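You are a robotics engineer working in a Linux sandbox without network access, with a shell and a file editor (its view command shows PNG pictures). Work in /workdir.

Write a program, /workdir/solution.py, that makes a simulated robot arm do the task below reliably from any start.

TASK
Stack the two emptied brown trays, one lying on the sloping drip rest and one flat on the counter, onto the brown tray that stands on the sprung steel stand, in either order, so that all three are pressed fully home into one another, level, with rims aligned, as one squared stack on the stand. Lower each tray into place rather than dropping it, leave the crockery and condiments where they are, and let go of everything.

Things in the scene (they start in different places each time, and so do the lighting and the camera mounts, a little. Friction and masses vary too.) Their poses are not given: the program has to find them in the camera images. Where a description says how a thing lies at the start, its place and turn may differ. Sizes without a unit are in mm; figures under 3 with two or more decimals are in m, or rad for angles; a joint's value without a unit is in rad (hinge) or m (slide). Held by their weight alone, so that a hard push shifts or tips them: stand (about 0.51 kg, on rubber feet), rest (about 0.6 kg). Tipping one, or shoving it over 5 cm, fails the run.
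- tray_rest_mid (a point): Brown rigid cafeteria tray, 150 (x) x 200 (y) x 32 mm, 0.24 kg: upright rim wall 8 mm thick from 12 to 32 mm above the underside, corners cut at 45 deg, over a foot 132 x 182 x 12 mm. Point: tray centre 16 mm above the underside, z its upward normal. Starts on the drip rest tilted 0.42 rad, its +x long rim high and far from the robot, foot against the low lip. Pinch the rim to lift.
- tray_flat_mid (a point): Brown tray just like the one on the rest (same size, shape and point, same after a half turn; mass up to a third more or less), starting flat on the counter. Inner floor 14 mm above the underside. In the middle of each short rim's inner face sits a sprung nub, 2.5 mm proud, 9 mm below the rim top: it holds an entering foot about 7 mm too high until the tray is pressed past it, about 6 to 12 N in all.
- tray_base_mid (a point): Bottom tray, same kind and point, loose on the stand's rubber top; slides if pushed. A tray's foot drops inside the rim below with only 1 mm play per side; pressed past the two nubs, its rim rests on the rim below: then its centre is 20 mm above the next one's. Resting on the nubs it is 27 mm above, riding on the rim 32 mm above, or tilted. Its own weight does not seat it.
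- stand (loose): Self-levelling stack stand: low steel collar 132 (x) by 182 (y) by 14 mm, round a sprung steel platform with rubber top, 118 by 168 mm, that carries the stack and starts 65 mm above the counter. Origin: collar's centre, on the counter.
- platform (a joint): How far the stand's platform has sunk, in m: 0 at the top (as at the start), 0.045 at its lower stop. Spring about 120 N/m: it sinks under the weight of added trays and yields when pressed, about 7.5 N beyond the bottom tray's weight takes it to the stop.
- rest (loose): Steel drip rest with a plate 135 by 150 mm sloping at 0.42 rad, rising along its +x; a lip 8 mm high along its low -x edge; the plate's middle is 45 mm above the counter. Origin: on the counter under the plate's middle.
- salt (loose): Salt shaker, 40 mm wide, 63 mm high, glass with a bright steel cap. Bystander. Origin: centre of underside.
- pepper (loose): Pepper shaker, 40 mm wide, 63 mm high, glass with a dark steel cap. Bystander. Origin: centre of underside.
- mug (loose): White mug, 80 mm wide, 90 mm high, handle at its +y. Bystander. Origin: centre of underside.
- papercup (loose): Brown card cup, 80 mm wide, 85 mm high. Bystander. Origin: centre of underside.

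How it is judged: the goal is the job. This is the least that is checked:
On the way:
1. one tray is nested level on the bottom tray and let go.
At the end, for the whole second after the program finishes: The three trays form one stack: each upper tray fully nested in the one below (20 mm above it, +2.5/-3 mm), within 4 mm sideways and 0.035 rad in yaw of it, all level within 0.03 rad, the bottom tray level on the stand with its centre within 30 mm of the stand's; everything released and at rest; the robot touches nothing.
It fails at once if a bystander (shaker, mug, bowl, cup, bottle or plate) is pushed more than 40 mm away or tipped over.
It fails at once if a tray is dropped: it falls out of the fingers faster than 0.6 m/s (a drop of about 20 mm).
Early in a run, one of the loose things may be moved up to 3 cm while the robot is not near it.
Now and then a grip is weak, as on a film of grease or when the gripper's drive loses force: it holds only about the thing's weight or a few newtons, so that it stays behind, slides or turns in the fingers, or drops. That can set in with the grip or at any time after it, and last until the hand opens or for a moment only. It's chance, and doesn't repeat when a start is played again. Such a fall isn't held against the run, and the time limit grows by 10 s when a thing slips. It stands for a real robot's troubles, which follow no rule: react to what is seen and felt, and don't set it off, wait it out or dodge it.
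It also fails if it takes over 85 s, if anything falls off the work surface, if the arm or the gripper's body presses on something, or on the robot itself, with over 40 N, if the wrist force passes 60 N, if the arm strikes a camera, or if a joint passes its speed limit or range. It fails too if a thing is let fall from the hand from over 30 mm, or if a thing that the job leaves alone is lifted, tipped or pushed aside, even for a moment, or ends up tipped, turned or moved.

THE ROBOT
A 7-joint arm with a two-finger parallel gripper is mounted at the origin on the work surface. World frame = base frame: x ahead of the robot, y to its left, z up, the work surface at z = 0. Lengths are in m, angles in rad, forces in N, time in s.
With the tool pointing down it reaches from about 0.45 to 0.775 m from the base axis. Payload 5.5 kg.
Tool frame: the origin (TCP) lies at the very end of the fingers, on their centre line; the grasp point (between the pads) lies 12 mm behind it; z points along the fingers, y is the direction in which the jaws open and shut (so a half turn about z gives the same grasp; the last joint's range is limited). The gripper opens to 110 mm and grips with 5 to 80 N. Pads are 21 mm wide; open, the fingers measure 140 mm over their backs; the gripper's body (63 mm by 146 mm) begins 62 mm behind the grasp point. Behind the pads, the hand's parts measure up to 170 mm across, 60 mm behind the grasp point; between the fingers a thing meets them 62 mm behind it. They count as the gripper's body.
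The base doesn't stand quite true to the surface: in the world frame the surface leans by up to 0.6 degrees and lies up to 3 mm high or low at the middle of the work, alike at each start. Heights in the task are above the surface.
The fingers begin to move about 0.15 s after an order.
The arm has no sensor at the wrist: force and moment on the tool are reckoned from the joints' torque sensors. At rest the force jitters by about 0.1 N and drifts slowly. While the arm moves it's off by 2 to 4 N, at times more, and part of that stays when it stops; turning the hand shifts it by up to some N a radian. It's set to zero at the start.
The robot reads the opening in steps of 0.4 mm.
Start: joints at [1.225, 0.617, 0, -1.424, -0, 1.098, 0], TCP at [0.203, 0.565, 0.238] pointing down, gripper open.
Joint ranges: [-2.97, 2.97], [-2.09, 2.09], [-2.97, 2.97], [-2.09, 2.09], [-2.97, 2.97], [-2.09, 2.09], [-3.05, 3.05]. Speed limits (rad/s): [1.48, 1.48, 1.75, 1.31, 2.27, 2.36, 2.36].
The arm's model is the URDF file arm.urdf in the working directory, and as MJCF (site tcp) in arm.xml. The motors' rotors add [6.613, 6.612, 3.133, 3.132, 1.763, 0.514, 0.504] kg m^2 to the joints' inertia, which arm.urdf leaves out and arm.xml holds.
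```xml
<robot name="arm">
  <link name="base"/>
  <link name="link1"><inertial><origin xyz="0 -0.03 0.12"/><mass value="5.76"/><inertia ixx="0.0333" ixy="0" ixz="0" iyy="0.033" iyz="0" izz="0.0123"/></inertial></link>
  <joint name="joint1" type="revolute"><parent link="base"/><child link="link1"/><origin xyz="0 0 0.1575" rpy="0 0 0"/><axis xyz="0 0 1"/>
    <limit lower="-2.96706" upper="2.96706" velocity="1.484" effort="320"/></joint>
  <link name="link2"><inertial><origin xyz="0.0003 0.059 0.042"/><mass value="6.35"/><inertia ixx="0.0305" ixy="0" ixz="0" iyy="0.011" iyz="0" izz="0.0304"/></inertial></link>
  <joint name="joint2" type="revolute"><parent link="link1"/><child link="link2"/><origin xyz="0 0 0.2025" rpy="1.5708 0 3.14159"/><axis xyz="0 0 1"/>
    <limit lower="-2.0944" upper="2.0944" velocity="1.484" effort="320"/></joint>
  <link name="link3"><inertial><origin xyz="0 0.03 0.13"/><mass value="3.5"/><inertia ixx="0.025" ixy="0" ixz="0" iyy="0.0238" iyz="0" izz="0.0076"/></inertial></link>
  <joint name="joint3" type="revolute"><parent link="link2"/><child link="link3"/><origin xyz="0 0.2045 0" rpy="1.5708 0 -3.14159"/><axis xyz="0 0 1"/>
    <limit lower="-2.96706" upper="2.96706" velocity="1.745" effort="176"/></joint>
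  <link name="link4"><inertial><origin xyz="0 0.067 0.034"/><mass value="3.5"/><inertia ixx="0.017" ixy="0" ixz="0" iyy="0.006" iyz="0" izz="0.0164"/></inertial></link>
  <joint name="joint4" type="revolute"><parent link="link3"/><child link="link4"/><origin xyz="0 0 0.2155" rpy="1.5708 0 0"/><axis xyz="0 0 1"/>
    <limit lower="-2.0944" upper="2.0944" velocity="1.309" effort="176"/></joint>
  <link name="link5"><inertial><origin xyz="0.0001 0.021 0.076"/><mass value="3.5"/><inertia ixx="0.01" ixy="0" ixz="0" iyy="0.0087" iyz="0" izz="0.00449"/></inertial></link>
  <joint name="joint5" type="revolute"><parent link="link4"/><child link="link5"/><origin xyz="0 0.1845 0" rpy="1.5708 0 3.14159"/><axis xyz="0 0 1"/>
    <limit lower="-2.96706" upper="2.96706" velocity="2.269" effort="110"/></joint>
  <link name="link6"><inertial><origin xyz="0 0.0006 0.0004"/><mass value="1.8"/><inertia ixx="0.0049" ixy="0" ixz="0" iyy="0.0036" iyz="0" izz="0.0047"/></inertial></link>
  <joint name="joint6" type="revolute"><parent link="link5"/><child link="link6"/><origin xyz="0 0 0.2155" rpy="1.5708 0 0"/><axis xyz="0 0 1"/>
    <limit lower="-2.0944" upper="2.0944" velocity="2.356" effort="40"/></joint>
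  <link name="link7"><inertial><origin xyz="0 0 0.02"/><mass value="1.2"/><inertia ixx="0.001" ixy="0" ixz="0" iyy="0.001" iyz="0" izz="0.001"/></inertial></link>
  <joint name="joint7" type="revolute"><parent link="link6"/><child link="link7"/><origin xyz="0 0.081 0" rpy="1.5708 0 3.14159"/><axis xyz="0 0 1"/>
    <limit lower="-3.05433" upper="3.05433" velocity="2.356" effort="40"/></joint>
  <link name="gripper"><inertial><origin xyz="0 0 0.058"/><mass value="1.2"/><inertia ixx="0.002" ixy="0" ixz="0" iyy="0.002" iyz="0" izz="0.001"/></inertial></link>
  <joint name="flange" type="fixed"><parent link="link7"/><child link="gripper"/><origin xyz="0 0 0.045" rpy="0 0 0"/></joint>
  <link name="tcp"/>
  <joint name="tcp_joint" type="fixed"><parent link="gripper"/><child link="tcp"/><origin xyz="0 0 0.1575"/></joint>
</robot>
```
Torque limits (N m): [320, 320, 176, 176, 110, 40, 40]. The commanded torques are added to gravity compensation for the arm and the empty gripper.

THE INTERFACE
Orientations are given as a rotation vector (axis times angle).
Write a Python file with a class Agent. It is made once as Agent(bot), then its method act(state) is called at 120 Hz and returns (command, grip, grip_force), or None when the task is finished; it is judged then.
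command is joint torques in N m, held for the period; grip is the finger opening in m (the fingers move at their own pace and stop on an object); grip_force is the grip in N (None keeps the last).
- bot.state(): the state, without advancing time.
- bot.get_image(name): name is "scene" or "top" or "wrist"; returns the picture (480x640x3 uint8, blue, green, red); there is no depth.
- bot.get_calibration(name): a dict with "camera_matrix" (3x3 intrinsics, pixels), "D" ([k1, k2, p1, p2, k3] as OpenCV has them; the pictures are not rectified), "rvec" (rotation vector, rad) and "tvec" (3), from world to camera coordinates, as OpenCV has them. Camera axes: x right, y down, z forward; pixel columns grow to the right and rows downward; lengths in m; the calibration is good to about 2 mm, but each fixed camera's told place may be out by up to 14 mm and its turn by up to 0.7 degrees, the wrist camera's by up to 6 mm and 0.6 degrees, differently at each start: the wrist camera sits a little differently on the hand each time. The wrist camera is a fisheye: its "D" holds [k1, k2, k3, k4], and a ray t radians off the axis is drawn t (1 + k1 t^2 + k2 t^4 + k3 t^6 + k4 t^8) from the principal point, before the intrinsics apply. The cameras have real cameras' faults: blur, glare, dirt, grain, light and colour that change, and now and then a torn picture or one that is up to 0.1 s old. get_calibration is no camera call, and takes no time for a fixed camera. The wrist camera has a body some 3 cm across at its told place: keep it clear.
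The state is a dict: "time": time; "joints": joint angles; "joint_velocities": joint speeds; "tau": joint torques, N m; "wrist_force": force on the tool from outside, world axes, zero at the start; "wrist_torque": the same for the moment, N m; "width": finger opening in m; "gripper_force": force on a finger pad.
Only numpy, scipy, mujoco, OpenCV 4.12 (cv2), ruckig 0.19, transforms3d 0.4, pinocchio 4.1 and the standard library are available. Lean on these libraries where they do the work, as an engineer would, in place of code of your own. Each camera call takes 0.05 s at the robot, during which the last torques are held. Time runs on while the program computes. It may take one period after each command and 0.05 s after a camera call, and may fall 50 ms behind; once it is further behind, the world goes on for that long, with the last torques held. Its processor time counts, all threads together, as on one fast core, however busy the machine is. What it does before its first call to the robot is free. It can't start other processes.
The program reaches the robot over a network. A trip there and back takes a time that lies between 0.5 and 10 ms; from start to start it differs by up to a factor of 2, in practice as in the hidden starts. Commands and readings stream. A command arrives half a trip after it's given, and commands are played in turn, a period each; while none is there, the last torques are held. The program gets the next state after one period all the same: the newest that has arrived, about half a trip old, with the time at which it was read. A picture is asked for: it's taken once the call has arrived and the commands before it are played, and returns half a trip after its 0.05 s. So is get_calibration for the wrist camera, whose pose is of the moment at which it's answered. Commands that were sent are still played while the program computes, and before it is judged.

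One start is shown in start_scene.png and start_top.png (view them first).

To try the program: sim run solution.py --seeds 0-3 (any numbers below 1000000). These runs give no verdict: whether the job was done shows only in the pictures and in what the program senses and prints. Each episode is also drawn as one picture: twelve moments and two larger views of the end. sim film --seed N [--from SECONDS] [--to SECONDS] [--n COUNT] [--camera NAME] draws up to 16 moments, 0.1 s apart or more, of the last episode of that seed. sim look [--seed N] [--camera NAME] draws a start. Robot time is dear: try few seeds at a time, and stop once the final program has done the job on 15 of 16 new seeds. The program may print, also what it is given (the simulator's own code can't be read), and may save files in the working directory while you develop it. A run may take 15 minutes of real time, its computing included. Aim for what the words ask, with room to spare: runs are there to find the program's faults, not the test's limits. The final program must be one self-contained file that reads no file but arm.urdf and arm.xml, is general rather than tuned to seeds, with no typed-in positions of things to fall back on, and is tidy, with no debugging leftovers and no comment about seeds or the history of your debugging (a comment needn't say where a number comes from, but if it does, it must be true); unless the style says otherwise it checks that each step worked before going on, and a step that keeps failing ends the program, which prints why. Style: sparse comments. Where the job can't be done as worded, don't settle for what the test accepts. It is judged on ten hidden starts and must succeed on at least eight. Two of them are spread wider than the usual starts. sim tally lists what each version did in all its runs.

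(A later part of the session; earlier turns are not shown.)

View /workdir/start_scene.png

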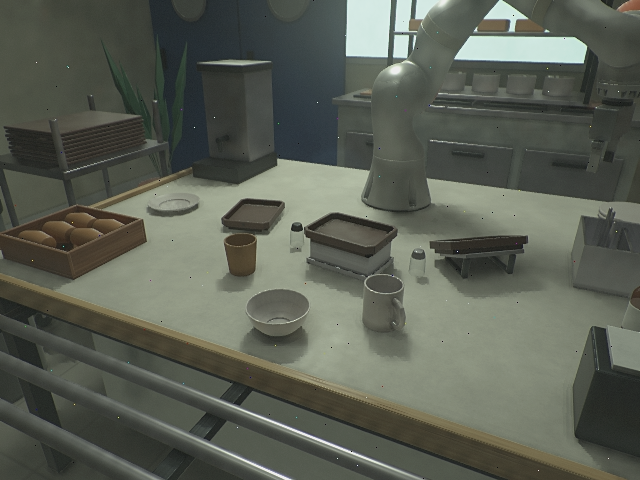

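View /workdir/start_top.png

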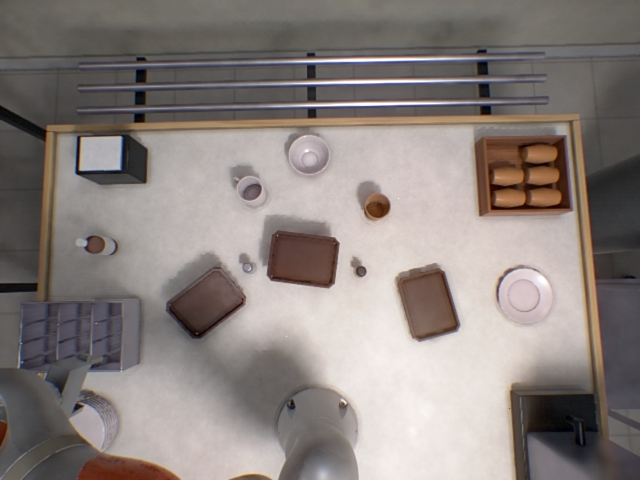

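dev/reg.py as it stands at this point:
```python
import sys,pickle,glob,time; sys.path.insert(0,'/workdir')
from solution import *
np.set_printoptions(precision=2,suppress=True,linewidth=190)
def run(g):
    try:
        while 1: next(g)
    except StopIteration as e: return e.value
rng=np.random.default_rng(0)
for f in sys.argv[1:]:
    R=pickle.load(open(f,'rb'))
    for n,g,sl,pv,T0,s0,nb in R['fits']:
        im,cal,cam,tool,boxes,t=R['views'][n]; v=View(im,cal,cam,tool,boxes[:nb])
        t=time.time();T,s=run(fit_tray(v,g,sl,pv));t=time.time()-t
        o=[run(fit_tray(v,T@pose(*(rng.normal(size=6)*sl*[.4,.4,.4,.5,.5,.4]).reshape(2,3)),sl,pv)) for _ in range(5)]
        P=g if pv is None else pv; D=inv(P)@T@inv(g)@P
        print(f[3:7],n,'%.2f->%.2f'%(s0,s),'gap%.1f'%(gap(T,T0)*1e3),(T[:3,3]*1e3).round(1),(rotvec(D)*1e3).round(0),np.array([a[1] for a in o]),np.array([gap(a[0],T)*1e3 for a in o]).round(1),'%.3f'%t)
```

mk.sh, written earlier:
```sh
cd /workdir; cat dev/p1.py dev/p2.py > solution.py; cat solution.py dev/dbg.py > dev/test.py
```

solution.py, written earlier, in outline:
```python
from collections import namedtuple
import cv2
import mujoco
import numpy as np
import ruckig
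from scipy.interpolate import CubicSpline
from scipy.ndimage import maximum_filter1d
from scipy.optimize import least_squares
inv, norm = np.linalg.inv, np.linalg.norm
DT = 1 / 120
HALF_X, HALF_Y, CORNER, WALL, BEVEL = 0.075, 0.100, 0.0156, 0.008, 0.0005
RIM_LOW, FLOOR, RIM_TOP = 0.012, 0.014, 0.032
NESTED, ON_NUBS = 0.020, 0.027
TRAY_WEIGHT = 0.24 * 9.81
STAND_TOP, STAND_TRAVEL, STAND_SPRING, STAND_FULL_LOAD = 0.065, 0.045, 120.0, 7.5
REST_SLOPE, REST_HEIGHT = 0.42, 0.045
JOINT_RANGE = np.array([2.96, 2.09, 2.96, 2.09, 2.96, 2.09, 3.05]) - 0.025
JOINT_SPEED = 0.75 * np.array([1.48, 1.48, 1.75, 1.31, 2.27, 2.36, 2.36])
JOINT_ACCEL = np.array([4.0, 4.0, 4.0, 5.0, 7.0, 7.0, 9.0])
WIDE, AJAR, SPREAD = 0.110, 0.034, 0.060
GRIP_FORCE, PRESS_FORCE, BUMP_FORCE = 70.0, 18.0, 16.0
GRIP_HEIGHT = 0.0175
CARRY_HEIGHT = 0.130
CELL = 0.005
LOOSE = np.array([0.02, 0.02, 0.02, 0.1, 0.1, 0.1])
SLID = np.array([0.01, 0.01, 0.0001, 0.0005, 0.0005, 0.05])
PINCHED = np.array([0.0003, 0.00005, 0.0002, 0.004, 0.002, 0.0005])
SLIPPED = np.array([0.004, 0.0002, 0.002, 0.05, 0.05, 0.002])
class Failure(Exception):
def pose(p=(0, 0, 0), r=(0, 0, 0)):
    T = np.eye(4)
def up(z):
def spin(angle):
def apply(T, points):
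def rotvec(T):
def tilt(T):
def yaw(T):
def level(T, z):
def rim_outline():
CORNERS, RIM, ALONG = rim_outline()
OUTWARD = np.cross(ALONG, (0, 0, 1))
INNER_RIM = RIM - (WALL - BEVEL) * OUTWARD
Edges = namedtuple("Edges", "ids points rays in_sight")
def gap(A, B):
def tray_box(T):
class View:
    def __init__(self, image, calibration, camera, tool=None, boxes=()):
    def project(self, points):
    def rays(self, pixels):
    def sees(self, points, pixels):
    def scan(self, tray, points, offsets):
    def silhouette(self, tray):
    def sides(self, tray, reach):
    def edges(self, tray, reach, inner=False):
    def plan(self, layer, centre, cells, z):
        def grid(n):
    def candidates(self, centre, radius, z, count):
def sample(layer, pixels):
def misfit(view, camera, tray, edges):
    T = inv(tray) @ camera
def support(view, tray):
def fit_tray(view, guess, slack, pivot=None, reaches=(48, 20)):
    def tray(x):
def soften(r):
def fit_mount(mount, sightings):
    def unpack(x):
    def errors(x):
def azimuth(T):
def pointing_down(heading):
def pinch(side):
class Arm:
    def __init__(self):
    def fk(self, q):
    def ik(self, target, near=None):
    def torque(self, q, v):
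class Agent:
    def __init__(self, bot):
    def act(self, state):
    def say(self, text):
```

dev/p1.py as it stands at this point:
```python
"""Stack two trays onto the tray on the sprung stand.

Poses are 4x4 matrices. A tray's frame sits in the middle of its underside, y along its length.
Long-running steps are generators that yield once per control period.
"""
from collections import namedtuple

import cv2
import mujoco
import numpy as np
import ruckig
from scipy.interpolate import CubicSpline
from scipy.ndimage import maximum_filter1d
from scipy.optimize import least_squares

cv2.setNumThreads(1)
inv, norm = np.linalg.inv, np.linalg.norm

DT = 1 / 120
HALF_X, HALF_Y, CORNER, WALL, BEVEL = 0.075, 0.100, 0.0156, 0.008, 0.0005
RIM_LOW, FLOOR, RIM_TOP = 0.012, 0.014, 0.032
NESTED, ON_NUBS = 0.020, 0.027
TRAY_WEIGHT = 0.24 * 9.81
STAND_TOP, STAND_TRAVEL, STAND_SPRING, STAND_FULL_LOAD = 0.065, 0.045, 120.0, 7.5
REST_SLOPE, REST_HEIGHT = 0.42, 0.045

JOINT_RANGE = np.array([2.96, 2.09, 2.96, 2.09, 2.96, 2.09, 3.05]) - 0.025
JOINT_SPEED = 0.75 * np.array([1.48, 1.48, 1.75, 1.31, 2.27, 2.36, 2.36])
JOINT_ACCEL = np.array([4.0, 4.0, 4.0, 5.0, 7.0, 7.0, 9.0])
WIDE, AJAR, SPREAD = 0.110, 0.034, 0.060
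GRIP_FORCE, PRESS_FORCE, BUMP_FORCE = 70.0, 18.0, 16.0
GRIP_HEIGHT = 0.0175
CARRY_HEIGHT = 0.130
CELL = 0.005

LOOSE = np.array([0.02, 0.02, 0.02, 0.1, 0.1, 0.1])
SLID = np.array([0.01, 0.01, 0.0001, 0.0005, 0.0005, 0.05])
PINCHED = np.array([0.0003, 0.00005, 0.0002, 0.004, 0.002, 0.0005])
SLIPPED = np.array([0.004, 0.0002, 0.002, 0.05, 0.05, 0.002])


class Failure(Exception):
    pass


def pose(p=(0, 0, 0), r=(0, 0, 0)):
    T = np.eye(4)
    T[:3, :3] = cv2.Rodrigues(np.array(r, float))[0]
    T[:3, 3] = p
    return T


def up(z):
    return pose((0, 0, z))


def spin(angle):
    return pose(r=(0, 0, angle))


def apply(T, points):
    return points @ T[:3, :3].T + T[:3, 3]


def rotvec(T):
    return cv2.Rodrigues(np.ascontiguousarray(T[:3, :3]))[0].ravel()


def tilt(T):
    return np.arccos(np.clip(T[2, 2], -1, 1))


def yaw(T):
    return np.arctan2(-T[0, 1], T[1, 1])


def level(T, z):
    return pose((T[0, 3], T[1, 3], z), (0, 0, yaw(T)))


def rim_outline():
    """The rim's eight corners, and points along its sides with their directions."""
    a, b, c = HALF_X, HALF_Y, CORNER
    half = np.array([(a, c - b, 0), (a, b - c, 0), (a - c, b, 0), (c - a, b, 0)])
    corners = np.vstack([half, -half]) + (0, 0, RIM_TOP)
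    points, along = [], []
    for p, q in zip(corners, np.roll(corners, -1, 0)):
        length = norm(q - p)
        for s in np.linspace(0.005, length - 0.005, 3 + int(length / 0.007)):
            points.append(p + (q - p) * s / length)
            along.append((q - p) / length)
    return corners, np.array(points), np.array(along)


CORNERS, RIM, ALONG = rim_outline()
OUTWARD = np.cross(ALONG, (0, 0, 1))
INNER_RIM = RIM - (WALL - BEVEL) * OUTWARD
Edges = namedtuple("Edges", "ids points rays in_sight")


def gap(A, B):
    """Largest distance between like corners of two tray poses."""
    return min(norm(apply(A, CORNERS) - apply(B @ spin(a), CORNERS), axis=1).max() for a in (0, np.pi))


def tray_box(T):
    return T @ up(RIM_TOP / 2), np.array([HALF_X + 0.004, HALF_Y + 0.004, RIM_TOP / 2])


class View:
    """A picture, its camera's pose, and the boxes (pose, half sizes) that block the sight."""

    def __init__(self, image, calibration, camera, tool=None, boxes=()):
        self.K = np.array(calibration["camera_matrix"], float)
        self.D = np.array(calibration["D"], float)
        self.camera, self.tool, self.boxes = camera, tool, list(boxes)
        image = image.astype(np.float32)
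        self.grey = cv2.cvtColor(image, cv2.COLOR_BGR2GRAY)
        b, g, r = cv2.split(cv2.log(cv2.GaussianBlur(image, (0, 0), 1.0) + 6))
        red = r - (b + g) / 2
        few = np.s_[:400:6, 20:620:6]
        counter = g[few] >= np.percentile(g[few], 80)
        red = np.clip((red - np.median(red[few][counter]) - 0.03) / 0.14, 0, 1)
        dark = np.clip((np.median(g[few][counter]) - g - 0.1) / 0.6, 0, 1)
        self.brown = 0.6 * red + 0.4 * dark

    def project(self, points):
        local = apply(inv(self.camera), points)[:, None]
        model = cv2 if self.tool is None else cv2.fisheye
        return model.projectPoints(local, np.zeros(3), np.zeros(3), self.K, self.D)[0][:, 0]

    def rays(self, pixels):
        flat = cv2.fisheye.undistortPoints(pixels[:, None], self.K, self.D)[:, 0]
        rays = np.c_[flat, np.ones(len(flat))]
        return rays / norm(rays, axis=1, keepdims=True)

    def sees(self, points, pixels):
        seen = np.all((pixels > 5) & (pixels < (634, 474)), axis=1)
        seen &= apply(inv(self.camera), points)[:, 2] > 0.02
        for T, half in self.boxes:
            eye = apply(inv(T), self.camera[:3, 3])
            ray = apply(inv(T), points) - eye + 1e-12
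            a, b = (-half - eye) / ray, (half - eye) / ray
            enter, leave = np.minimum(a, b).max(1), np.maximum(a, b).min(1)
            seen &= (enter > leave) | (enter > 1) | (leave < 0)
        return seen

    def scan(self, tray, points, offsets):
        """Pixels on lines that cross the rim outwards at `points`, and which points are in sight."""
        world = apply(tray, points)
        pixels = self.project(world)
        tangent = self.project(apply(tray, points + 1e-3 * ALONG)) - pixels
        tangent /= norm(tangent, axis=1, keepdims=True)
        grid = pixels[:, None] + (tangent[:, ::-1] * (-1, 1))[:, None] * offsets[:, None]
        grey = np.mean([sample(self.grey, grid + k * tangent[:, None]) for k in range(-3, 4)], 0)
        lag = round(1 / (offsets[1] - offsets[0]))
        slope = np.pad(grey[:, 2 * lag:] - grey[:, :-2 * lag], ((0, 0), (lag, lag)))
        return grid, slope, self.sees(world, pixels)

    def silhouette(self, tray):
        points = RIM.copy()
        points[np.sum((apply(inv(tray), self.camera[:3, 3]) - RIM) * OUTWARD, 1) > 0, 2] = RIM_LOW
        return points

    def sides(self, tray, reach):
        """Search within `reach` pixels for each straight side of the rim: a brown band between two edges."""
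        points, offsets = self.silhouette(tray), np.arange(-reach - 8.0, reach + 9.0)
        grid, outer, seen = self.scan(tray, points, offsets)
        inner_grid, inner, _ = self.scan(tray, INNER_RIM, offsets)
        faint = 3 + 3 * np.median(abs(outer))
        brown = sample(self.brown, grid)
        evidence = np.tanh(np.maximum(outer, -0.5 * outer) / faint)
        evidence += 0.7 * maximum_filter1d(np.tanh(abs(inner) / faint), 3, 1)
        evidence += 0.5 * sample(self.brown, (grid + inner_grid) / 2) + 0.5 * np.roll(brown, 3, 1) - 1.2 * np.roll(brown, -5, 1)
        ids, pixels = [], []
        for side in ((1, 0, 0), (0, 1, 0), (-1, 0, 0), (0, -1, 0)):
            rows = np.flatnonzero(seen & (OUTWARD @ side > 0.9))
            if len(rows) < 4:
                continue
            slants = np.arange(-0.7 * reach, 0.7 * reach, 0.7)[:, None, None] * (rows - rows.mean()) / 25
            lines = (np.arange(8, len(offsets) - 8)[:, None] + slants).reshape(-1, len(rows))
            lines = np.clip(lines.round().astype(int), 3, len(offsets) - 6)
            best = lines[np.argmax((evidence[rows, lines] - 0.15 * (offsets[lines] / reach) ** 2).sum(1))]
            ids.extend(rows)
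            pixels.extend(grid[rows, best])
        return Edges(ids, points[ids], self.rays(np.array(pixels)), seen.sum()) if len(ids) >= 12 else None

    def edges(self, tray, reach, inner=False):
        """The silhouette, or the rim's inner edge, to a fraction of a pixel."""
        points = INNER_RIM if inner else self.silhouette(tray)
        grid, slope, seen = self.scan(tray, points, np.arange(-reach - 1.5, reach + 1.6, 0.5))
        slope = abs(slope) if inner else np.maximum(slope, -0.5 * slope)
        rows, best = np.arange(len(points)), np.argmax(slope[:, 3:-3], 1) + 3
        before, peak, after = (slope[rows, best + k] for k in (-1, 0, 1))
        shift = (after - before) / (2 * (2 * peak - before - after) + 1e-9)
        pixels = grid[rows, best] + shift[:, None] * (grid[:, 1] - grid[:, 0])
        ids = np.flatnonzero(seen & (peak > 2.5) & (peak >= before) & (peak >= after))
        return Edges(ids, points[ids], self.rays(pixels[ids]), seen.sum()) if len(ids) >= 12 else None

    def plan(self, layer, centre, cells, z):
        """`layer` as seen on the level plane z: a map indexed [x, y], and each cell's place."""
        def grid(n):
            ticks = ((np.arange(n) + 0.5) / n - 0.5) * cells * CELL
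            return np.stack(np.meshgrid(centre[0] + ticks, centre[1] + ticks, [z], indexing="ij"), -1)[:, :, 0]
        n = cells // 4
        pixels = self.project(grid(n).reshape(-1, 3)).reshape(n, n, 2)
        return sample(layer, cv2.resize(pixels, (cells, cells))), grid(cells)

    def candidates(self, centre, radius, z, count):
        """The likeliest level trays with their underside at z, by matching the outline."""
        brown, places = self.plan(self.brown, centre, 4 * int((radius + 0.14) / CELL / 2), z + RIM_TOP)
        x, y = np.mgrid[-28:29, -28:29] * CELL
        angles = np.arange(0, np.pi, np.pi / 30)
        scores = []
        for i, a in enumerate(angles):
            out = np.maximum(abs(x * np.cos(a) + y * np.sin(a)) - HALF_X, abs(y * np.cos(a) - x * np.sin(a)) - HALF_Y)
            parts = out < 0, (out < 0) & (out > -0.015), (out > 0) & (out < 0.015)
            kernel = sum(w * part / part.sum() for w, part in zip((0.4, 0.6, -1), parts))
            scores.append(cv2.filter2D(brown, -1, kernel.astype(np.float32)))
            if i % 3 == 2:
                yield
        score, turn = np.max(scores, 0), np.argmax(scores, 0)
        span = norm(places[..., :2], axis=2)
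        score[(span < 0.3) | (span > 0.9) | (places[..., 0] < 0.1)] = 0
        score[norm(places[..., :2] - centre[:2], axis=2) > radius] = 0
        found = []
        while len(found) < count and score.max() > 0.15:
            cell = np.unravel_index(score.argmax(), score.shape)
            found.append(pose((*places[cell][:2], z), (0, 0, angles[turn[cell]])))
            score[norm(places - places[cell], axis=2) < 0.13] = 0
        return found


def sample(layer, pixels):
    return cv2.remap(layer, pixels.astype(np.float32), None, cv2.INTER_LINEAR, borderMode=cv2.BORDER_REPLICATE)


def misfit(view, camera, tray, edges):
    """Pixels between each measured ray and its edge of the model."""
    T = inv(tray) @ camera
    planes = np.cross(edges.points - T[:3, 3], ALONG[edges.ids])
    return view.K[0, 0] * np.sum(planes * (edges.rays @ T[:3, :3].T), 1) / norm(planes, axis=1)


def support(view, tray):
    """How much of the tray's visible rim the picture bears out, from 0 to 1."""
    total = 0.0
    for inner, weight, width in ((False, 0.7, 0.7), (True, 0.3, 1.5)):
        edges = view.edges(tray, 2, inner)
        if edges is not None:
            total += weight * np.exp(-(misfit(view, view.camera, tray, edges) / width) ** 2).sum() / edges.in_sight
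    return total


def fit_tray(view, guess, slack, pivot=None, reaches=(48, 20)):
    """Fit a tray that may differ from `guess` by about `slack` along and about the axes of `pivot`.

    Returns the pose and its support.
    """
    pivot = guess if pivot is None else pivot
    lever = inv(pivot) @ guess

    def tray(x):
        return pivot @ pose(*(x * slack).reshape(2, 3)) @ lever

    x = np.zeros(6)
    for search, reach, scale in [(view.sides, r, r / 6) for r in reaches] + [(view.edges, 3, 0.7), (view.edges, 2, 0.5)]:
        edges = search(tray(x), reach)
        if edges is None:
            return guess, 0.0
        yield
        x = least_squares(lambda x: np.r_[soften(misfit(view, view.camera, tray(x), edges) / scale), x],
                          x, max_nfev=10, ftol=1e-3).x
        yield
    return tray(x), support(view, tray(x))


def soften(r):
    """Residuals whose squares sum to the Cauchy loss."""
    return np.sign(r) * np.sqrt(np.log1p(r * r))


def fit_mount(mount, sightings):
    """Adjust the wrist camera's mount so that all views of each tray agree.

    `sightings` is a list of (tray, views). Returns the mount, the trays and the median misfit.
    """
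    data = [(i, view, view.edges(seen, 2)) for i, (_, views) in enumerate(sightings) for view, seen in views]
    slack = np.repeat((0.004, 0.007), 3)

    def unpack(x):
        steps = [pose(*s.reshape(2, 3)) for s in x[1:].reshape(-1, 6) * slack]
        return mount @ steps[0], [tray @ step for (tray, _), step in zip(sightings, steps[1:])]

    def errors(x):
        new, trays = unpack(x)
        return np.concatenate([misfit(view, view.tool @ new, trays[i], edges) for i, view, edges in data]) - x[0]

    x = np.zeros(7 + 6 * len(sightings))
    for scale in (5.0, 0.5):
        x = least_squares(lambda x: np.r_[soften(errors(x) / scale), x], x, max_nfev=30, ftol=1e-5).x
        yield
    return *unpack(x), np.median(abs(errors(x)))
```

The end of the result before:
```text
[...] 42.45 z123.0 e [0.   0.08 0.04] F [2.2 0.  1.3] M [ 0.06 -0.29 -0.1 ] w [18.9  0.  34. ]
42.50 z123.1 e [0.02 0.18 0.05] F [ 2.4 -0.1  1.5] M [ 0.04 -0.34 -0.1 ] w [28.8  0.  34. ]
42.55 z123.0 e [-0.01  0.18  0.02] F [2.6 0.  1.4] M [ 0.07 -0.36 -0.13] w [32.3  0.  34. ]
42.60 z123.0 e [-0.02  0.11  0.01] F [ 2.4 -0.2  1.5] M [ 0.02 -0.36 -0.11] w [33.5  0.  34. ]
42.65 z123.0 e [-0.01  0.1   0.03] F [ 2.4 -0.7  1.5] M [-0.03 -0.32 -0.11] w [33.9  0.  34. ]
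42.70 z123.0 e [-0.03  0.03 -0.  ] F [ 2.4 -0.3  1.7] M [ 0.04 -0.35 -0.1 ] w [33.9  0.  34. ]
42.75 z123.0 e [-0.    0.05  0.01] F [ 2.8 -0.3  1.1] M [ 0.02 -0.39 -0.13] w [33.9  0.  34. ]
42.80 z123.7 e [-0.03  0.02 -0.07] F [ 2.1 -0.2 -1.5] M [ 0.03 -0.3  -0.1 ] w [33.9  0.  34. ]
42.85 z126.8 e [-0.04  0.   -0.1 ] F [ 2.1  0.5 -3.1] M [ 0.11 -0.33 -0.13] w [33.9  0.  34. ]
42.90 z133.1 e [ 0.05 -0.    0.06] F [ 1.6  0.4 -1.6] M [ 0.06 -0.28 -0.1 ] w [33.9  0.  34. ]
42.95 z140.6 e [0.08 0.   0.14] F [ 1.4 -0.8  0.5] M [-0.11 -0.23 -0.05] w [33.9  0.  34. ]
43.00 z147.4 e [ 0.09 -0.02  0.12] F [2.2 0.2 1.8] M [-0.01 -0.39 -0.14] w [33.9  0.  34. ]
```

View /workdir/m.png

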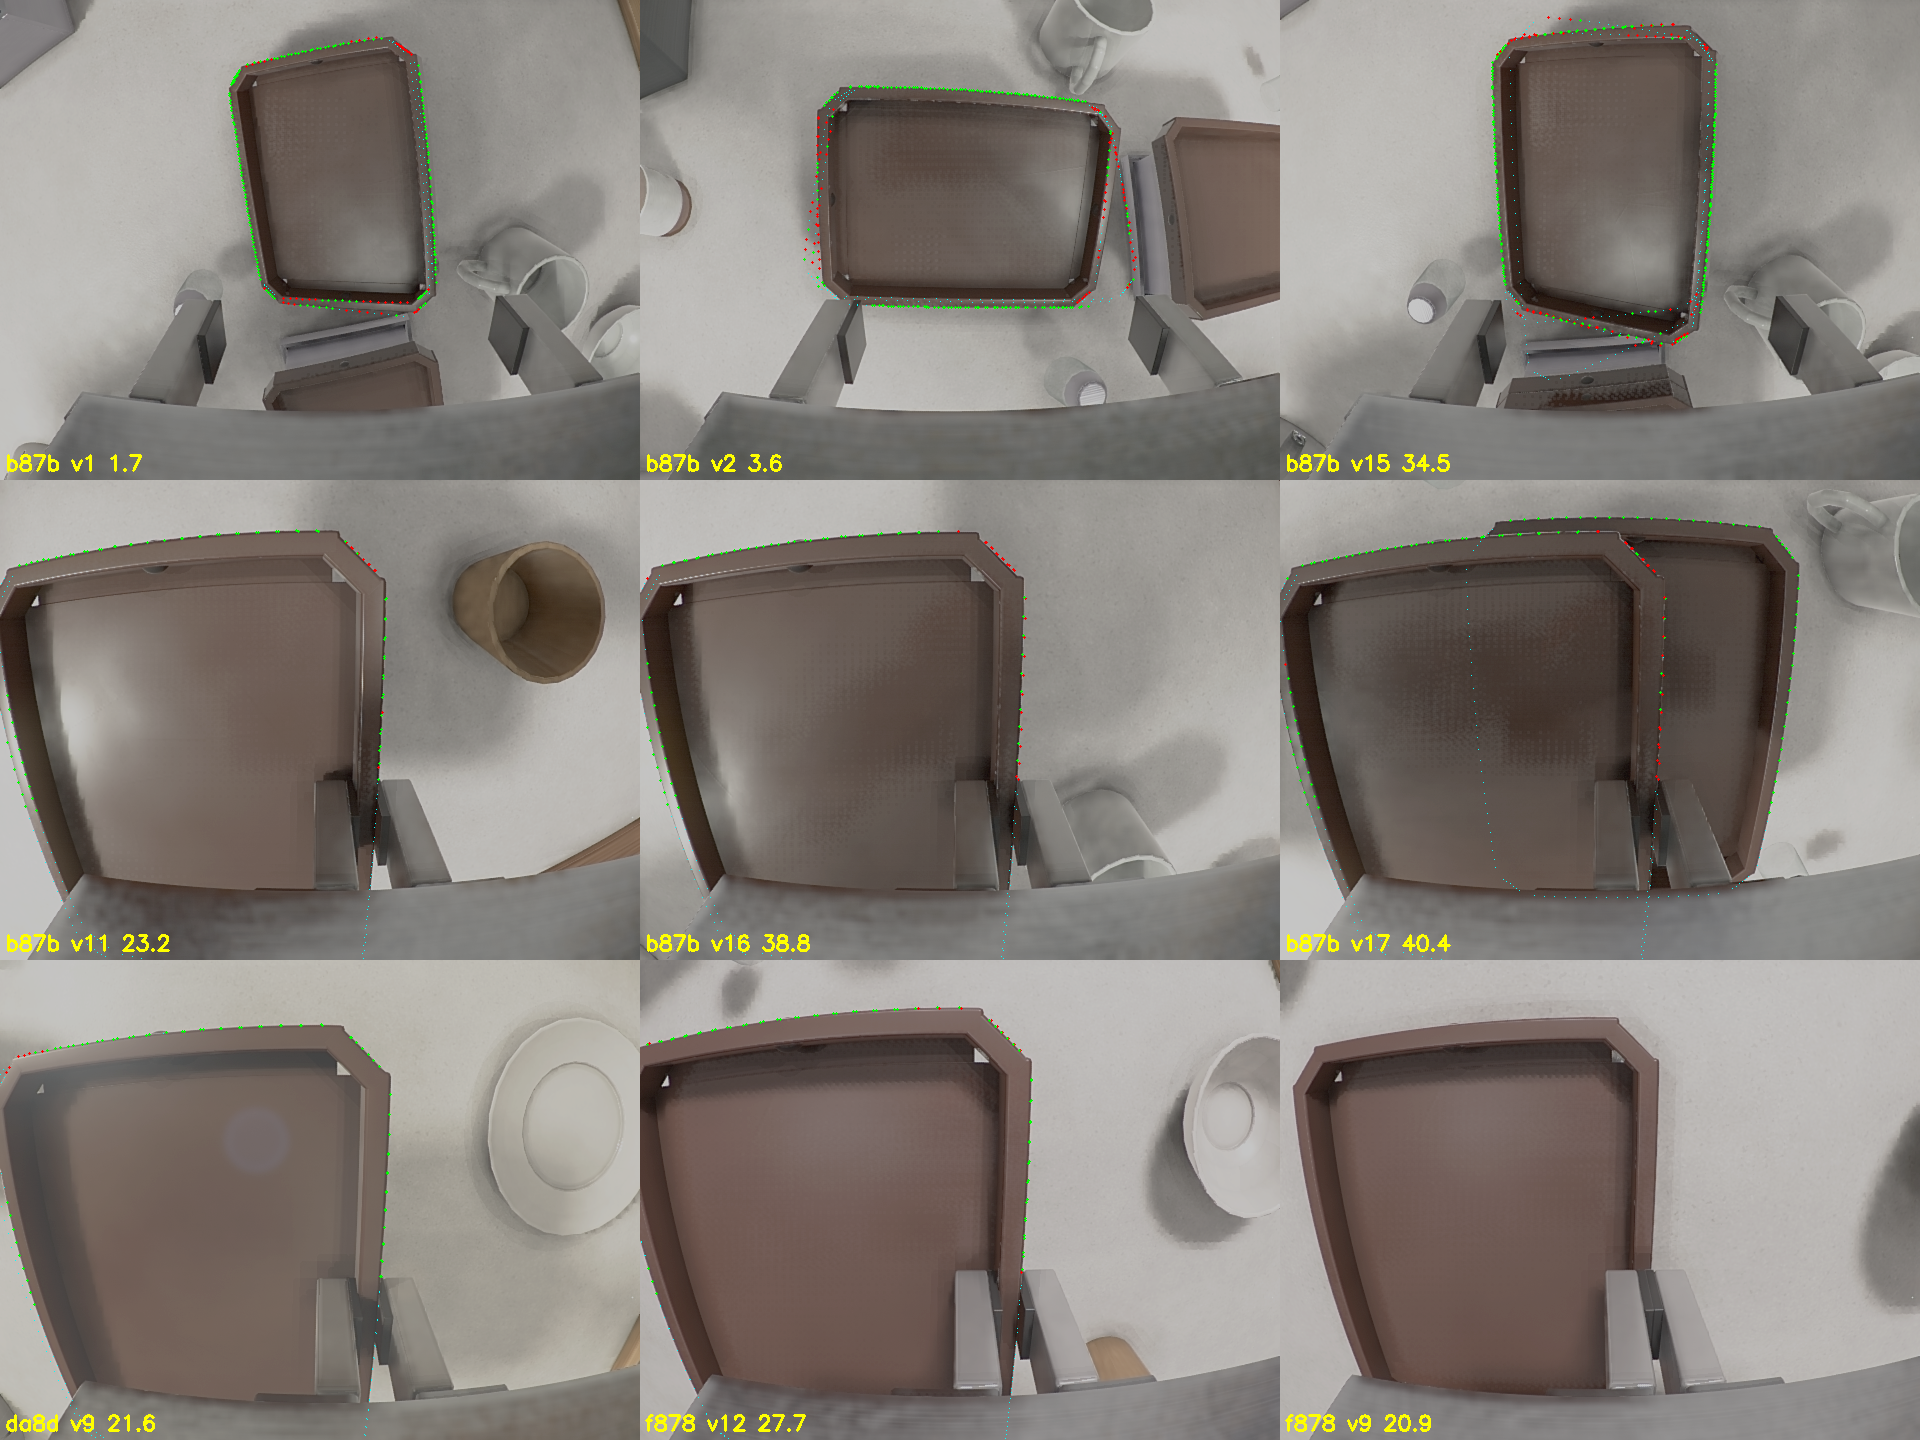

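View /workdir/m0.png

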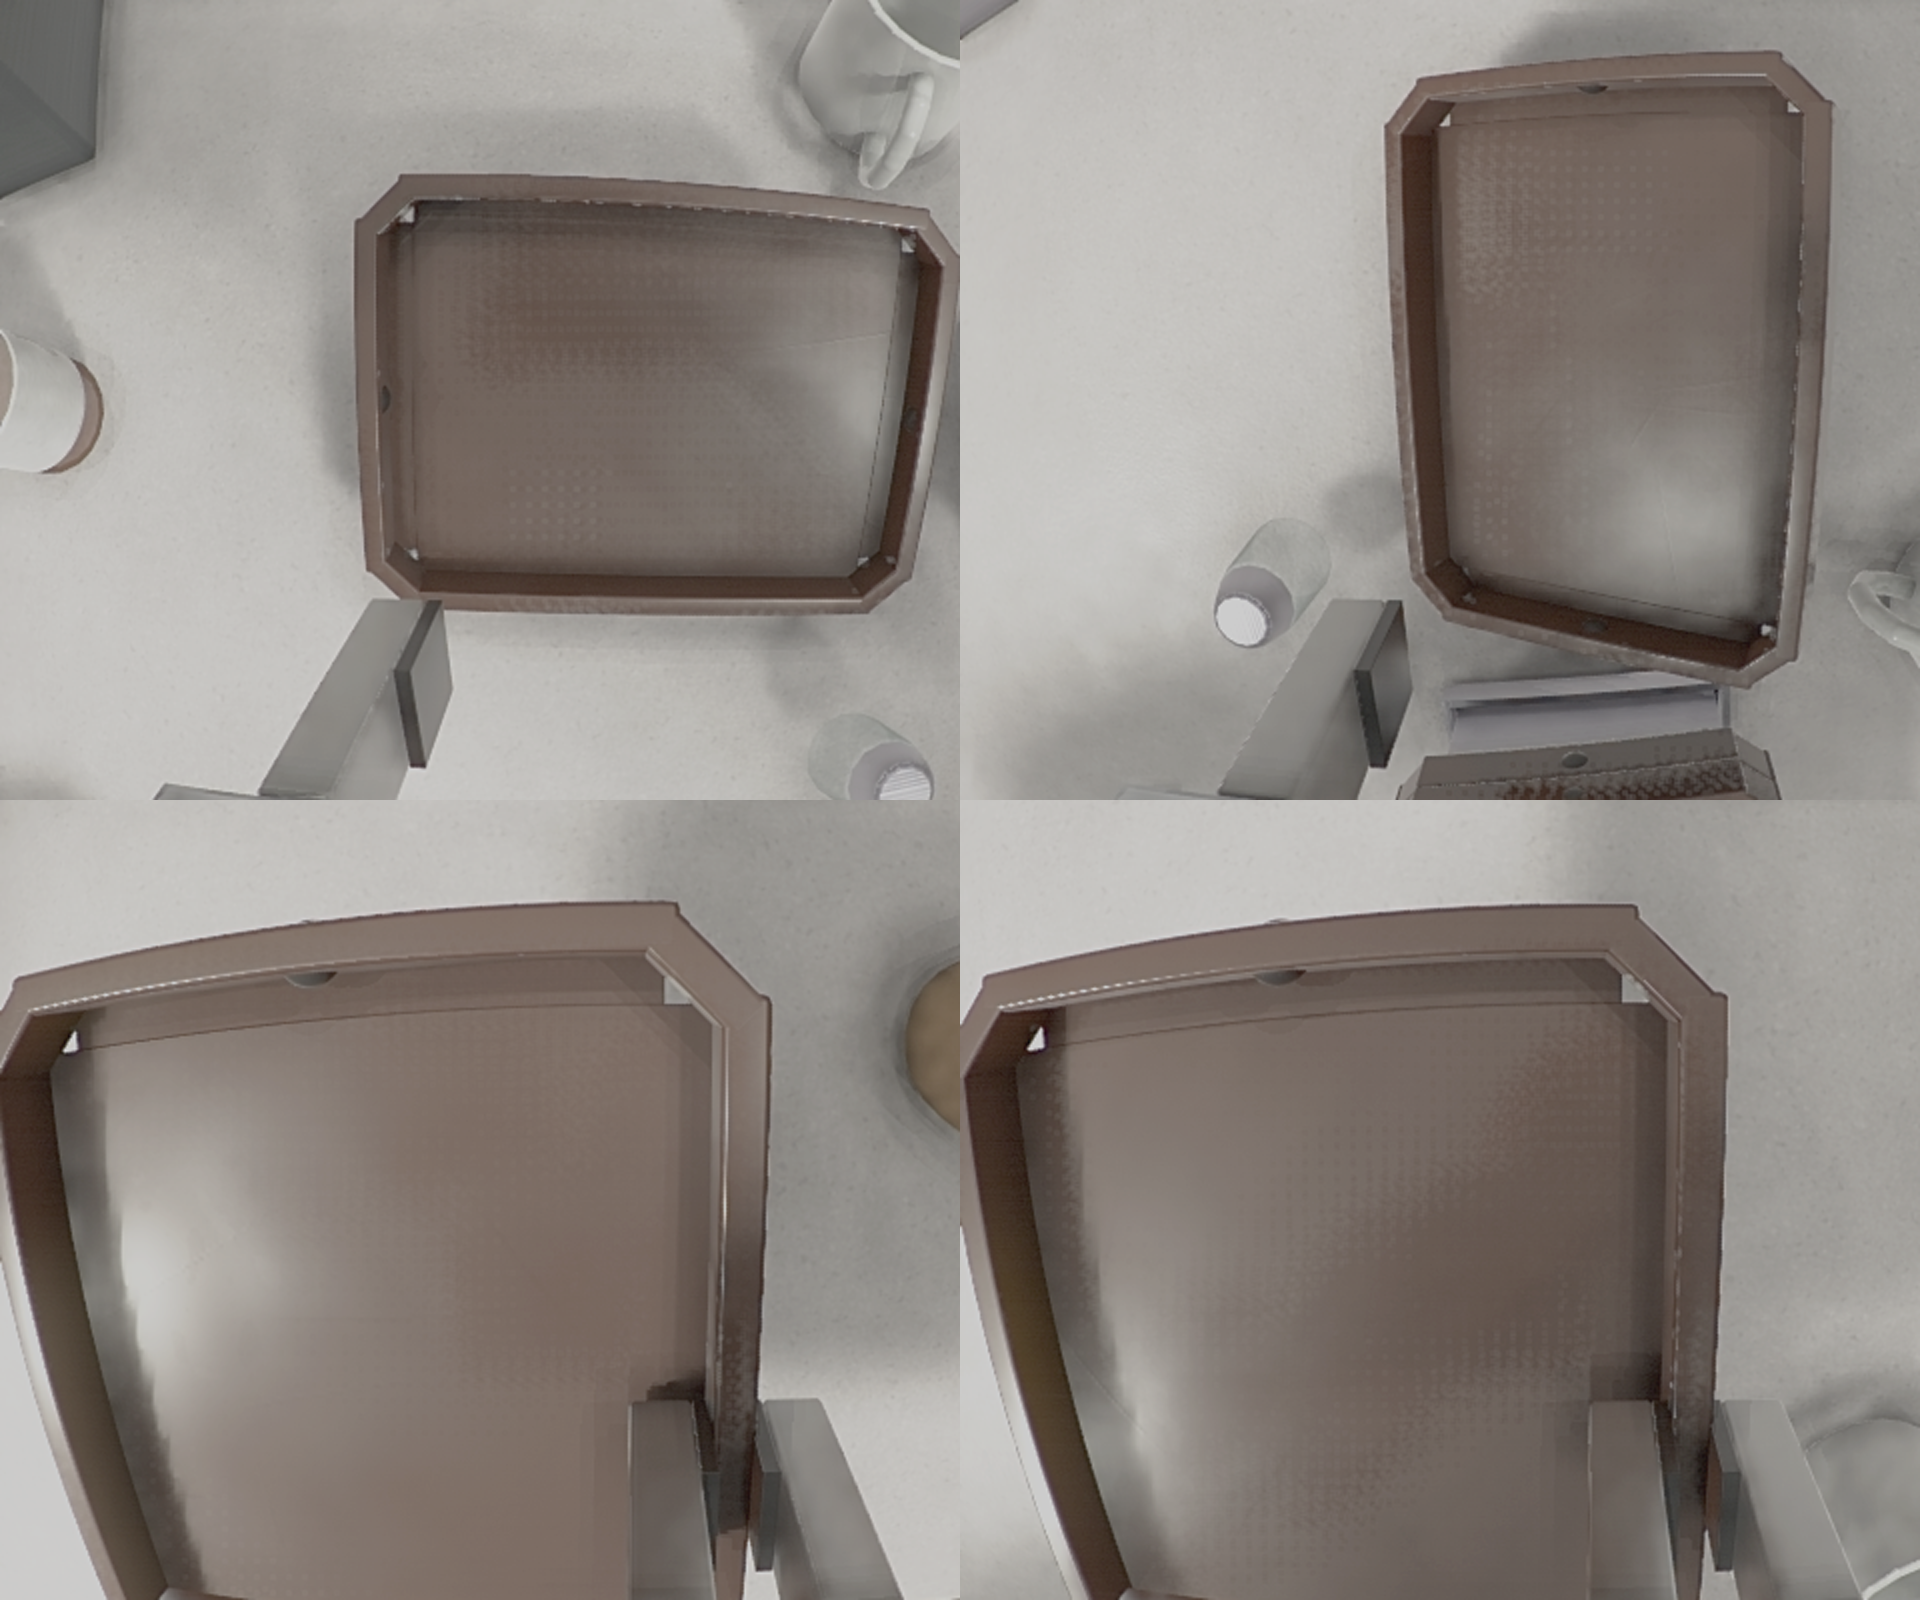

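```bash
cd /workdir; python3 - <<'E'
s=open('dev/p1.py').read()
a=s.index("    def silhouette"); b=s.index("    def sides")
s=s[:a]+'''    def silhouette(self, tray):
        sight = apply(inv(tray), self.camera[:3, 3]) - RIM
        slant = np.sum(sight * OUTWARD, 1) / np.maximum(sight[:, 2], 0.01)
        points = RIM - OUTWARD * (ROUNDING * (1 + abs(slant) - np.hypot(1, slant)))[:, None]
        points[slant > 0, 2] = RIM_LOW
        return points

'''+s[b:]
s=s.replace("WALL, BEVEL = 0.075, 0.100, 0.0156, 0.008, 0.0005","WALL, ROUNDING = 0.075, 0.100, 0.0156, 0.008, 0.001").replace("(WALL - BEVEL)","(WALL - ROUNDING / 2)")
a=s.index("    x = np.zeros(6)\n    for search"); b=s.index("def soften")
s=s[:a]+'''    def solve(x, edges, scale):
        if edges is None:
            return x
        return least_squares(lambda x: np.r_[soften(misfit(view, view.camera, tray(x), edges) / scale), x],
                             x, max_nfev=10, ftol=1e-3).x

    def polish(x):
        for reach in (3, 2):
            yield
            x = solve(x, view.edges(tray(x), reach), reach / 4)
        yield
        return x, support(view, tray(x))

    x, sides = np.zeros(6), None
    for reach in reaches:
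        sides = view.sides(tray(x), reach)
        yield
        x = solve(x, sides, reach / 6)
    best = yield from polish(x)
    # Glare can blend a rim into the counter, so that its inner edge is taken for the silhouette.
    for side in SIDES:
        if sides is not None and 0.4 < best[1] < SURE:
            points = np.where(side[sides.ids, None], INNER_RIM[sides.ids], sides.points)
            other = yield from polish(solve(x, sides._replace(points=points), 10))
            best = max(best, other, key=lambda fit: fit[1])
    return tray(best[0]), best[1]


'''+s[b:]
s=s.replace('''        for side in ((1, 0, 0), (0, 1, 0), (-1, 0, 0), (0, -1, 0)):
            rows = np.flatnonzero(seen & (OUTWARD @ side > 0.9))''','''        for side in SIDES:
            rows = np.flatnonzero(seen & side)''')
s=s.replace("Edges = named","SIDES = [OUTWARD @ n > 0.9 for n in ((1, 0, 0), (0, 1, 0), (-1, 0, 0), (0, -1, 0))]\nEdges = named")
s=s.replace("CELL = 0.005\n","CELL = 0.005\nLIKELY, SURE = 0.73, 0.82\n")
s=s.replace("0.002, 0.05, 0.05, 0.002]","0.002, 0.003, 0.05, 0.002]")
open('dev/p1.py','w').write(s)
E
sh dev/mk.sh; cat > dev/c.py <<'E'
exec(open('dev/reg.py').read().split('rng=')[0])
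import solution as S
for f in sys.argv[1:]:
  R=pickle.load(open(f,'rb'))
  for S.ROUNDING in (0,.001,.0015,.002):
    best={}
    for n,g,sl,pv,T0,s0,nb in R['fits']:
        if np.allclose(inv(R['views'][n][3])@R['views'][n][2],R['mount'][0]) and s0>max(.5,best.get(n,(0,0))[1]): best[n]=T0,s0
    G=[]
    for n,(T,s) in best.items():
        v=View(*R['views'][n][:5]); T,s=run(fit_tray(v,T,LOOSE))
        if s<.75: continue
        if G and gap(G[-1][0],T)<.05: G[-1][1].append((v,T))
        else: G.append((T,[(v,T)]))
    m,tr,e=run(fit_mount(R['mount'][0],G)); D=inv(R['mount'][0])@m; o=[]
    for n,g,sl,pv,T0,s0,nb in R['fits']:
        if pv is not None and sl[0]<.001:
            im,cal,cam,tool,boxes,t=R['views'][n]; v=View(im,cal,tool@m,tool,boxes[:nb]); T,s=run(fit_tray(v,tool@inv(pinch(0)),SLIPPED,tool)); H=inv(tool)@T@pinch(0)
            o.append(f'{s:.2f} {(H[:3,3]*1e3).round(1)}{(rotvec(H)*1e3).round()}')
    print(f,S.ROUNDING,'%.3f'%e,D[:3,3]*1e3,[round(t[2,3]*1e3,1).item() for t in tr],*o[:3])
E
export OMP_NUM_THREADS=1; python3 dev/c.py d/r*.pkl; python3 dev/reg.py d/rb87b.pkl
```

```text
d/rb87b.pkl 0 0.154 [-0.64  1.26 -5.76] [46.4, 66.3, -0.7] 0.75 [0.4 0.3 1.1][  1. -10.  -3.] 0.68 [0.7 0.5 1.2][ 1. -4. -2.] 0.77 [0.6 0.6 3.1][ 1.  8. -1.]
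d/rb87b.pkl 0.001 0.151 [-0.66  1.31 -5.69] [47.0, 67.0, -0.1] 0.78 [0.4 0.3 0.6][ 1. -9. -3.] 0.69 [0.7 0.5 0.7][ 1. -7. -2.] 0.81 [0.6 0.6 2.6][ 0.  8. -1.]
d/rb87b.pkl 0.0015 0.156 [-0.66  1.31 -5.67] [47.3, 67.4, 0.3] 0.80 [0.4 0.3 0.3][  1. -10.  -3.] 0.72 [0.6 0.4 0.4][ 1. -7. -2.] 0.83 [0.6 0.6 2.3][ 0.  7. -1.]
d/rb87b.pkl 0.002 0.159 [-0.68  1.33 -5.65] [47.6, 67.7, 0.6] 0.81 [0.4 0.3 0. ][  1. -10.  -3.] 0.74 [0.6 0.4 0.2][ 1. -7. -2.] 0.83 [0.6 0.5 2. ][ 0.  8. -1.]
d/rda8d.pkl 0 0.101 [ 0.17 -4.55 -4.4 ] [48.4, 66.7, -0.7] 0.73 [ 0.1 -0.3  3.8][3. 1. 2.] 0.76 [ 0.1 -0.2  4.1][ 1. -2.  1.] 0.81 [ 0.2 -0.1 -0. ][ 2. -7.  1.]
d/rda8d.pkl 0.001 0.083 [-0.28 -4.88 -4.08] [48.7, 67.0, -0.5] 0.75 [-0.  -0.2  3.8][2. 3. 2.] 0.78 [-0.1 -0.   4. ][ 1. -2.  1.] 0.83 [ 0.   0.1 -0.1][ 1. -5.  1.]
d/rda8d.pkl 0.0015 0.082 [-0.43 -4.97 -3.92] [48.8, 67.1, -0.3] 0.75 [-0.1 -0.1  3.7][2. 3. 2.] 0.78 [-0.2  0.   4. ][ 0. -3.  1.] 0.82 [-0.   0.1 -0.1][ 1. -4.  1.]
d/rda8d.pkl 0.002 0.085 [-0.59 -5.07 -3.76] [49.0, 67.3, -0.1] 0.73 [-0.2 -0.   3.6][2. 5. 2.] 0.76 [-0.2  0.1  4. ][-0. -2.  1.] 0.82 [-0.1  0.2 -0.2][ 0. -3.  2.]
d/rf878.pkl 0 0.113 [-1.44 -1.45 -0.02] [69.4, 1.7, 43.9] 0.82 [-0.1  0.3 -0. ][ 2. -5. -4.] 0.76 [0.  0.4 0.4][-1. 12. -2.] 0.83 [ 0.1  0.3 -0.2][ 1.  5. -3.]
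d/rf878.pkl 0.001 0.106 [-1.22 -1.47 -0.01] [70.0, 2.3, 44.6] 0.83 [-0.2  0.2 -0.6][  2. -11.  -4.] 0.78 [-0.   0.3 -0.2][-1.  6. -1.] 0.84 [ 0.   0.2 -0.8][ 1. -1. -3.]
d/rf878.pkl 0.0015 0.098 [-0.5  -1.65 -0.32] [70.5, 2.8, 45.2] 0.81 [-0.4 -0.  -1.2][  1. -24.  -1.] 0.77 [-0.3  0.1 -0.9][-1. -3.  1.] 0.83 [-0.2 -0.1 -1.4][  1. -12.  -0.]
d/rf878.pkl 0.002 0.097 [-0.46 -1.63 -0.34] [70.9, 3.1, 45.6] 0.80 [-0.5 -0.1 -1.6][  1. -26.  -1.] 0.77 [-0.3  0.  -1.3][-1.  1.  1.] 0.81 [-0.2 -0.1 -1.7][  1. -15.  -0.]
d/rfe91.pkl 0 0.103 [ 3.73 -3.27 -1.02] [67.3, 1.0, 43.3]
d/rfe91.pkl 0.001 0.101 [ 4.05 -3.54 -1.42] [68.3, 1.9, 44.2]
d/rfe91.pkl 0.0015 0.097 [ 3.76 -3.28 -1.21] [68.4, 2.0, 44.4]
d/rfe91.pkl 0.002 0.107 [ 3.97 -3.53 -1.51] [69.0, 2.6, 44.9]
b87b 1 0.64->0.64 gap14.8 [586.4 310.1  39.4] [ -16. -454.  -35.] [0.71 0.83 0.83 0.71 0.82] [7.8 5.9 5.9 7.8 6.1] 0.089
b87b 1 0.64->0.64 gap14.6 [586.4 310.1  39.3] [ -16. -453.  -35.] [0.71 0.71 0.83 0.83 0.71] [8.1 7.9 6.  5.9 7.9] 0.097
b87b 1 0.71->0.71 gap1.4 [586.4 309.5  43.9] [-14. -75. -34.] [0.71 0.71 0.83 0.82 0.71] [ 0.2  0.  10.1 10.3  0.1] 0.083
b87b 2 0.59->0.84 gap14.0 [589.1 310.1  41.5] [ 0. 90.  1.] [0.85 0.85 0.85 0.85 0.85] [0.2 0.2 0.2 0.2 0.1] 0.084
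b87b 2 0.46->0.46 gap24.8 [574.8 309.6  60.4] [ -41. -116.  -15.] [0.48 0.47 0.45 0.48 0.49] [22.7 23.7 23.7  7.7 22.4] 0.084
b87b 2 0.59->0.85 gap13.9 [589.1 310.1  41.4] [ 15. -43. -32.] [0.85 0.85 0.85 0.85 0.85] [0.  0.  0.1 0.  0. ] 0.056
b87b 2 0.46->0.55 gap21.3 [574.3 312.9  64.5] [-11. 301. -35.] [0.47 0.55 0.45 0.45 0.45] [ 7.   0.1  3.6 11.1 22.1] 0.085
b87b 2 0.59->0.56 gap1.7 [589.4 312.2  34.9] [-340.  278.  -86.] [0.85 0.85 0.85 0.85 0.85] [15.4 15.4 15.4 15.5 15.4] 0.099
b87b 2 0.58->0.52 gap6.3 [589.3 312.9  33.5] [354. 242.   6.] [0.85 0.85 0.85 0.85 0.85] [20.5 20.3 20.4 20.4 20.4] 0.089
b87b 3 0.59->0.86 gap15.2 [589.2 310.4  41.5] [-5. 86.  1.] [0.86 0.86 0.86 0.86 0.86] [0. 0. 0. 0. 0.] 0.084
b87b 3 0.59->0.59 gap0.9 [589.5 312.7  35.5] [ 12. 295. -36.] [0.86 0.86 0.86 0.86 0.86] [14.7 14.7 14.6 14.7 14.6] 0.088
b87b 3 0.59->0.86 gap15.2 [589.2 310.4  41.5] [ 19. -39. -32.] [0.86 0.86 0.86 0.86 0.86] [0. 0. 0. 0. 0.] 0.069
b87b 3 0.46->0.48 gap4.6 [572.7 303.5  79.9] [-13.  23. -35.] [0.37 0.37 0.36 0.36 0.36] [11.4  9.7  8.8 15.5  6.9] 0.110
b87b 3 0.59->0.59 gap0.9 [589.5 312.7  35.5] [-335.  285.  -88.] [0.86 0.86 0.86 0.86 0.86] [14.8 14.7 14.7 14.7 14.8] 0.107
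b87b 3 0.59->0.59 gap0.9 [589.6 312.8  35.5] [358. 298.  16.] [0.86 0.86 0.86 0.86 0.86] [14.6 14.6 14.5 14.6 14.6] 0.110
b87b 4 0.87->0.88 gap0.9 [589.3 310.7  41.5] [-5. 85.  1.] [0.88 0.88 0.88 0.88 0.88] [0.  0.  0.  0.1 0. ] 0.035
b87b 5 0.90->0.93 gap0.9 [521.8  78.   61.3] [  6.   3. -19.] [0.93 0.93 0.93 0.93 0.93] [0. 0. 0. 0. 0.] 0.031
b87b 6 0.91->0.92 gap0.9 [523.   78.4  61.3] [-1.  2. -0.] [0.92 0.92 0.92 0.92 0.92] [0. 0. 0. 0. 0.] 0.029
b87b 7 0.90->0.90 gap1.0 [ 483.3 -256.2   -5.9] [ 6. 12. 12.] [0.9 0.9 0.9 0.9 0.9] [0.1 0.1 0.1 0.1 0.1] 0.040
b87b 8 0.88->0.89 gap0.9 [ 484.4 -257.2   -5.7] [ 2. -3. -1.] [0.89 0.89 0.89 0.89 0.89] [0. 0. 0. 0. 0.] 0.031
b87b 9 0.89->0.92 gap0.8 [522.9  77.3  67.9] [-5. -1.  1.] [0.92 0.92 0.92 0.92 0.92] [0. 0. 0. 0. 0.] 0.030
b87b 10 0.86->0.86 gap0.9 [ 484.4 -256.     0.9] [-6. -1. -0.] [0.87 0.87 0.86 0.86 0.86] [0.1 0.  0.  0.  0.1] 0.035
b87b 11 0.65->0.69 gap0.7 [ 484.3 -255.9  130.3] [-2.  0. -1.] [0.72 0.72 0.72 0.71 0.72] [0.6 0.1 0.3 0.3 0.1] 0.077
b87b 11 0.69->0.83 gap7.2 [ 484.6 -255.8  131.3] [ 22. -15.  -2.] [0.78 0.83 0.59 0.82 0.83] [1.5 0.3 6.2 0.2 1.2] 0.070
b87b 12 0.63->0.68 gap0.7 [451.8  74.1 130.6] [-3. -0. -0.] [0.7  0.67 0.69 0.67 0.68] [0.1 0.4 0.1 0.4 0.3] 0.067
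b87b 12 0.66->0.70 gap0.8 [452.   74.1 131.5] [15. -9. -0.] [0.68 0.67 0.7  0.27 0.68] [ 5.6  1.7  2.4 18.   2.1] 0.081
b87b 12 0.89->0.85 gap0.4 [523.5  77.6  67.1] [-0. -0. -1.] [0.85 0.85 0.85 0.85 0.85] [0.1 0.1 0.1 0.  0. ] 0.028
b87b 13 0.90->0.92 gap0.9 [522.9  77.3  78.9] [-5.  1.  3.] [0.92 0.92 0.92 0.92 0.92] [0.  0.  0.  0.1 0.1] 0.037
b87b 14 0.90->0.92 gap0.9 [523.1  77.3  78.9] [-4. -1.  0.] [0.92 0.92 0.92 0.92 0.92] [0.1 0.1 0.1 0.1 0.1] 0.028
b87b 15 0.67->0.80 gap5.7 [588.3 310.8  48.6] [2. 0. 0.] [0.8 0.8 0.8 0.8 0.8] [0.1 0.  0.3 0.  0.1] 0.117
b87b 15 0.67->0.67 gap1.2 [587.  311.2  47.5] [-14. 460.  66.] [0.8 0.8 0.8 0.8 0.8] [4.7 4.7 4.7 4.6 4.6] 0.102
b87b 15 0.67->0.80 gap5.7 [588.3 310.8  48.6] [-27. -31.  61.] [0.8 0.8 0.8 0.8 0.8] [0.2 0.  0.1 0.  0.2] 0.101
b87b 15 0.47->0.52 gap12.8 [581.3 316.5  83.5] [  38. -253.   57.] [0.49 0.49 0.52 0.38 0.52] [25.  30.7  8.8 69.2 37.2] 0.111
b87b 15 0.71->0.68 gap3.1 [587.  311.3  47.3] [-357.  464.  -15.] [0.8 0.8 0.8 0.8 0.8] [4.7 4.7 4.7 4.7 4.7] 0.120
b87b 15 0.45->0.46 gap3.3 [582.2 311.6  27.7] [ 355. -165.   40.] [0.52 0.53 0.54 0.53 0.52] [71.8 73.5 73.3 73.5 65. ] 0.121
b87b 16 0.59->0.63 gap0.6 [587.1 310.8 129.1] [ 9.  2. -0.] [0.69 0.59 0.63 0.68 0.59] [0.3 0.7 0.3 0.4 0.5] 0.069
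b87b 16 0.62->0.83 gap7.6 [586.7 310.7 128.9] [ 8. 10. -0.] [0.82 0.63 0.83 0.77 0.84] [1.2 1.6 3.2 3.4 3.7] 0.041
b87b 17 0.58->0.63 gap0.6 [452.   74.  131.2] [-4.  0.  0.] [0.64 0.64 0.64 0.65 0.64] [0.4 0.3 0.1 0.4 0.2] 0.083
b87b 17 0.53->0.68 gap8.5 [451.6  74.  130.6] [-13.   5.   0.] [0.69 0.55 0.57 0.66 0.57] [0.8 3.7 3.3 2.1 2.1] 0.078
b87b 17 0.92->0.93 gap0.4 [523.8  77.7  78.1] [-0.  0. -2.] [0.93 0.93 0.93 0.93 0.93] [0.1 0.1 0.1 0.1 0.1] 0.027
b87b 18 0.89->0.90 gap0.9 [522.2  77.5 103.7] [  4. -47.   2.] [0.9 0.9 0.9 0.9 0.9] [0.1 0.1 0.  0.  0. ] 0.029
b87b 19 0.89->0.90 gap0.9 [522.2  77.6  98.4] [ 3. -2. -2.] [0.9 0.9 0.9 0.9 0.9] [0. 0. 0. 0. 0.] 0.030
```

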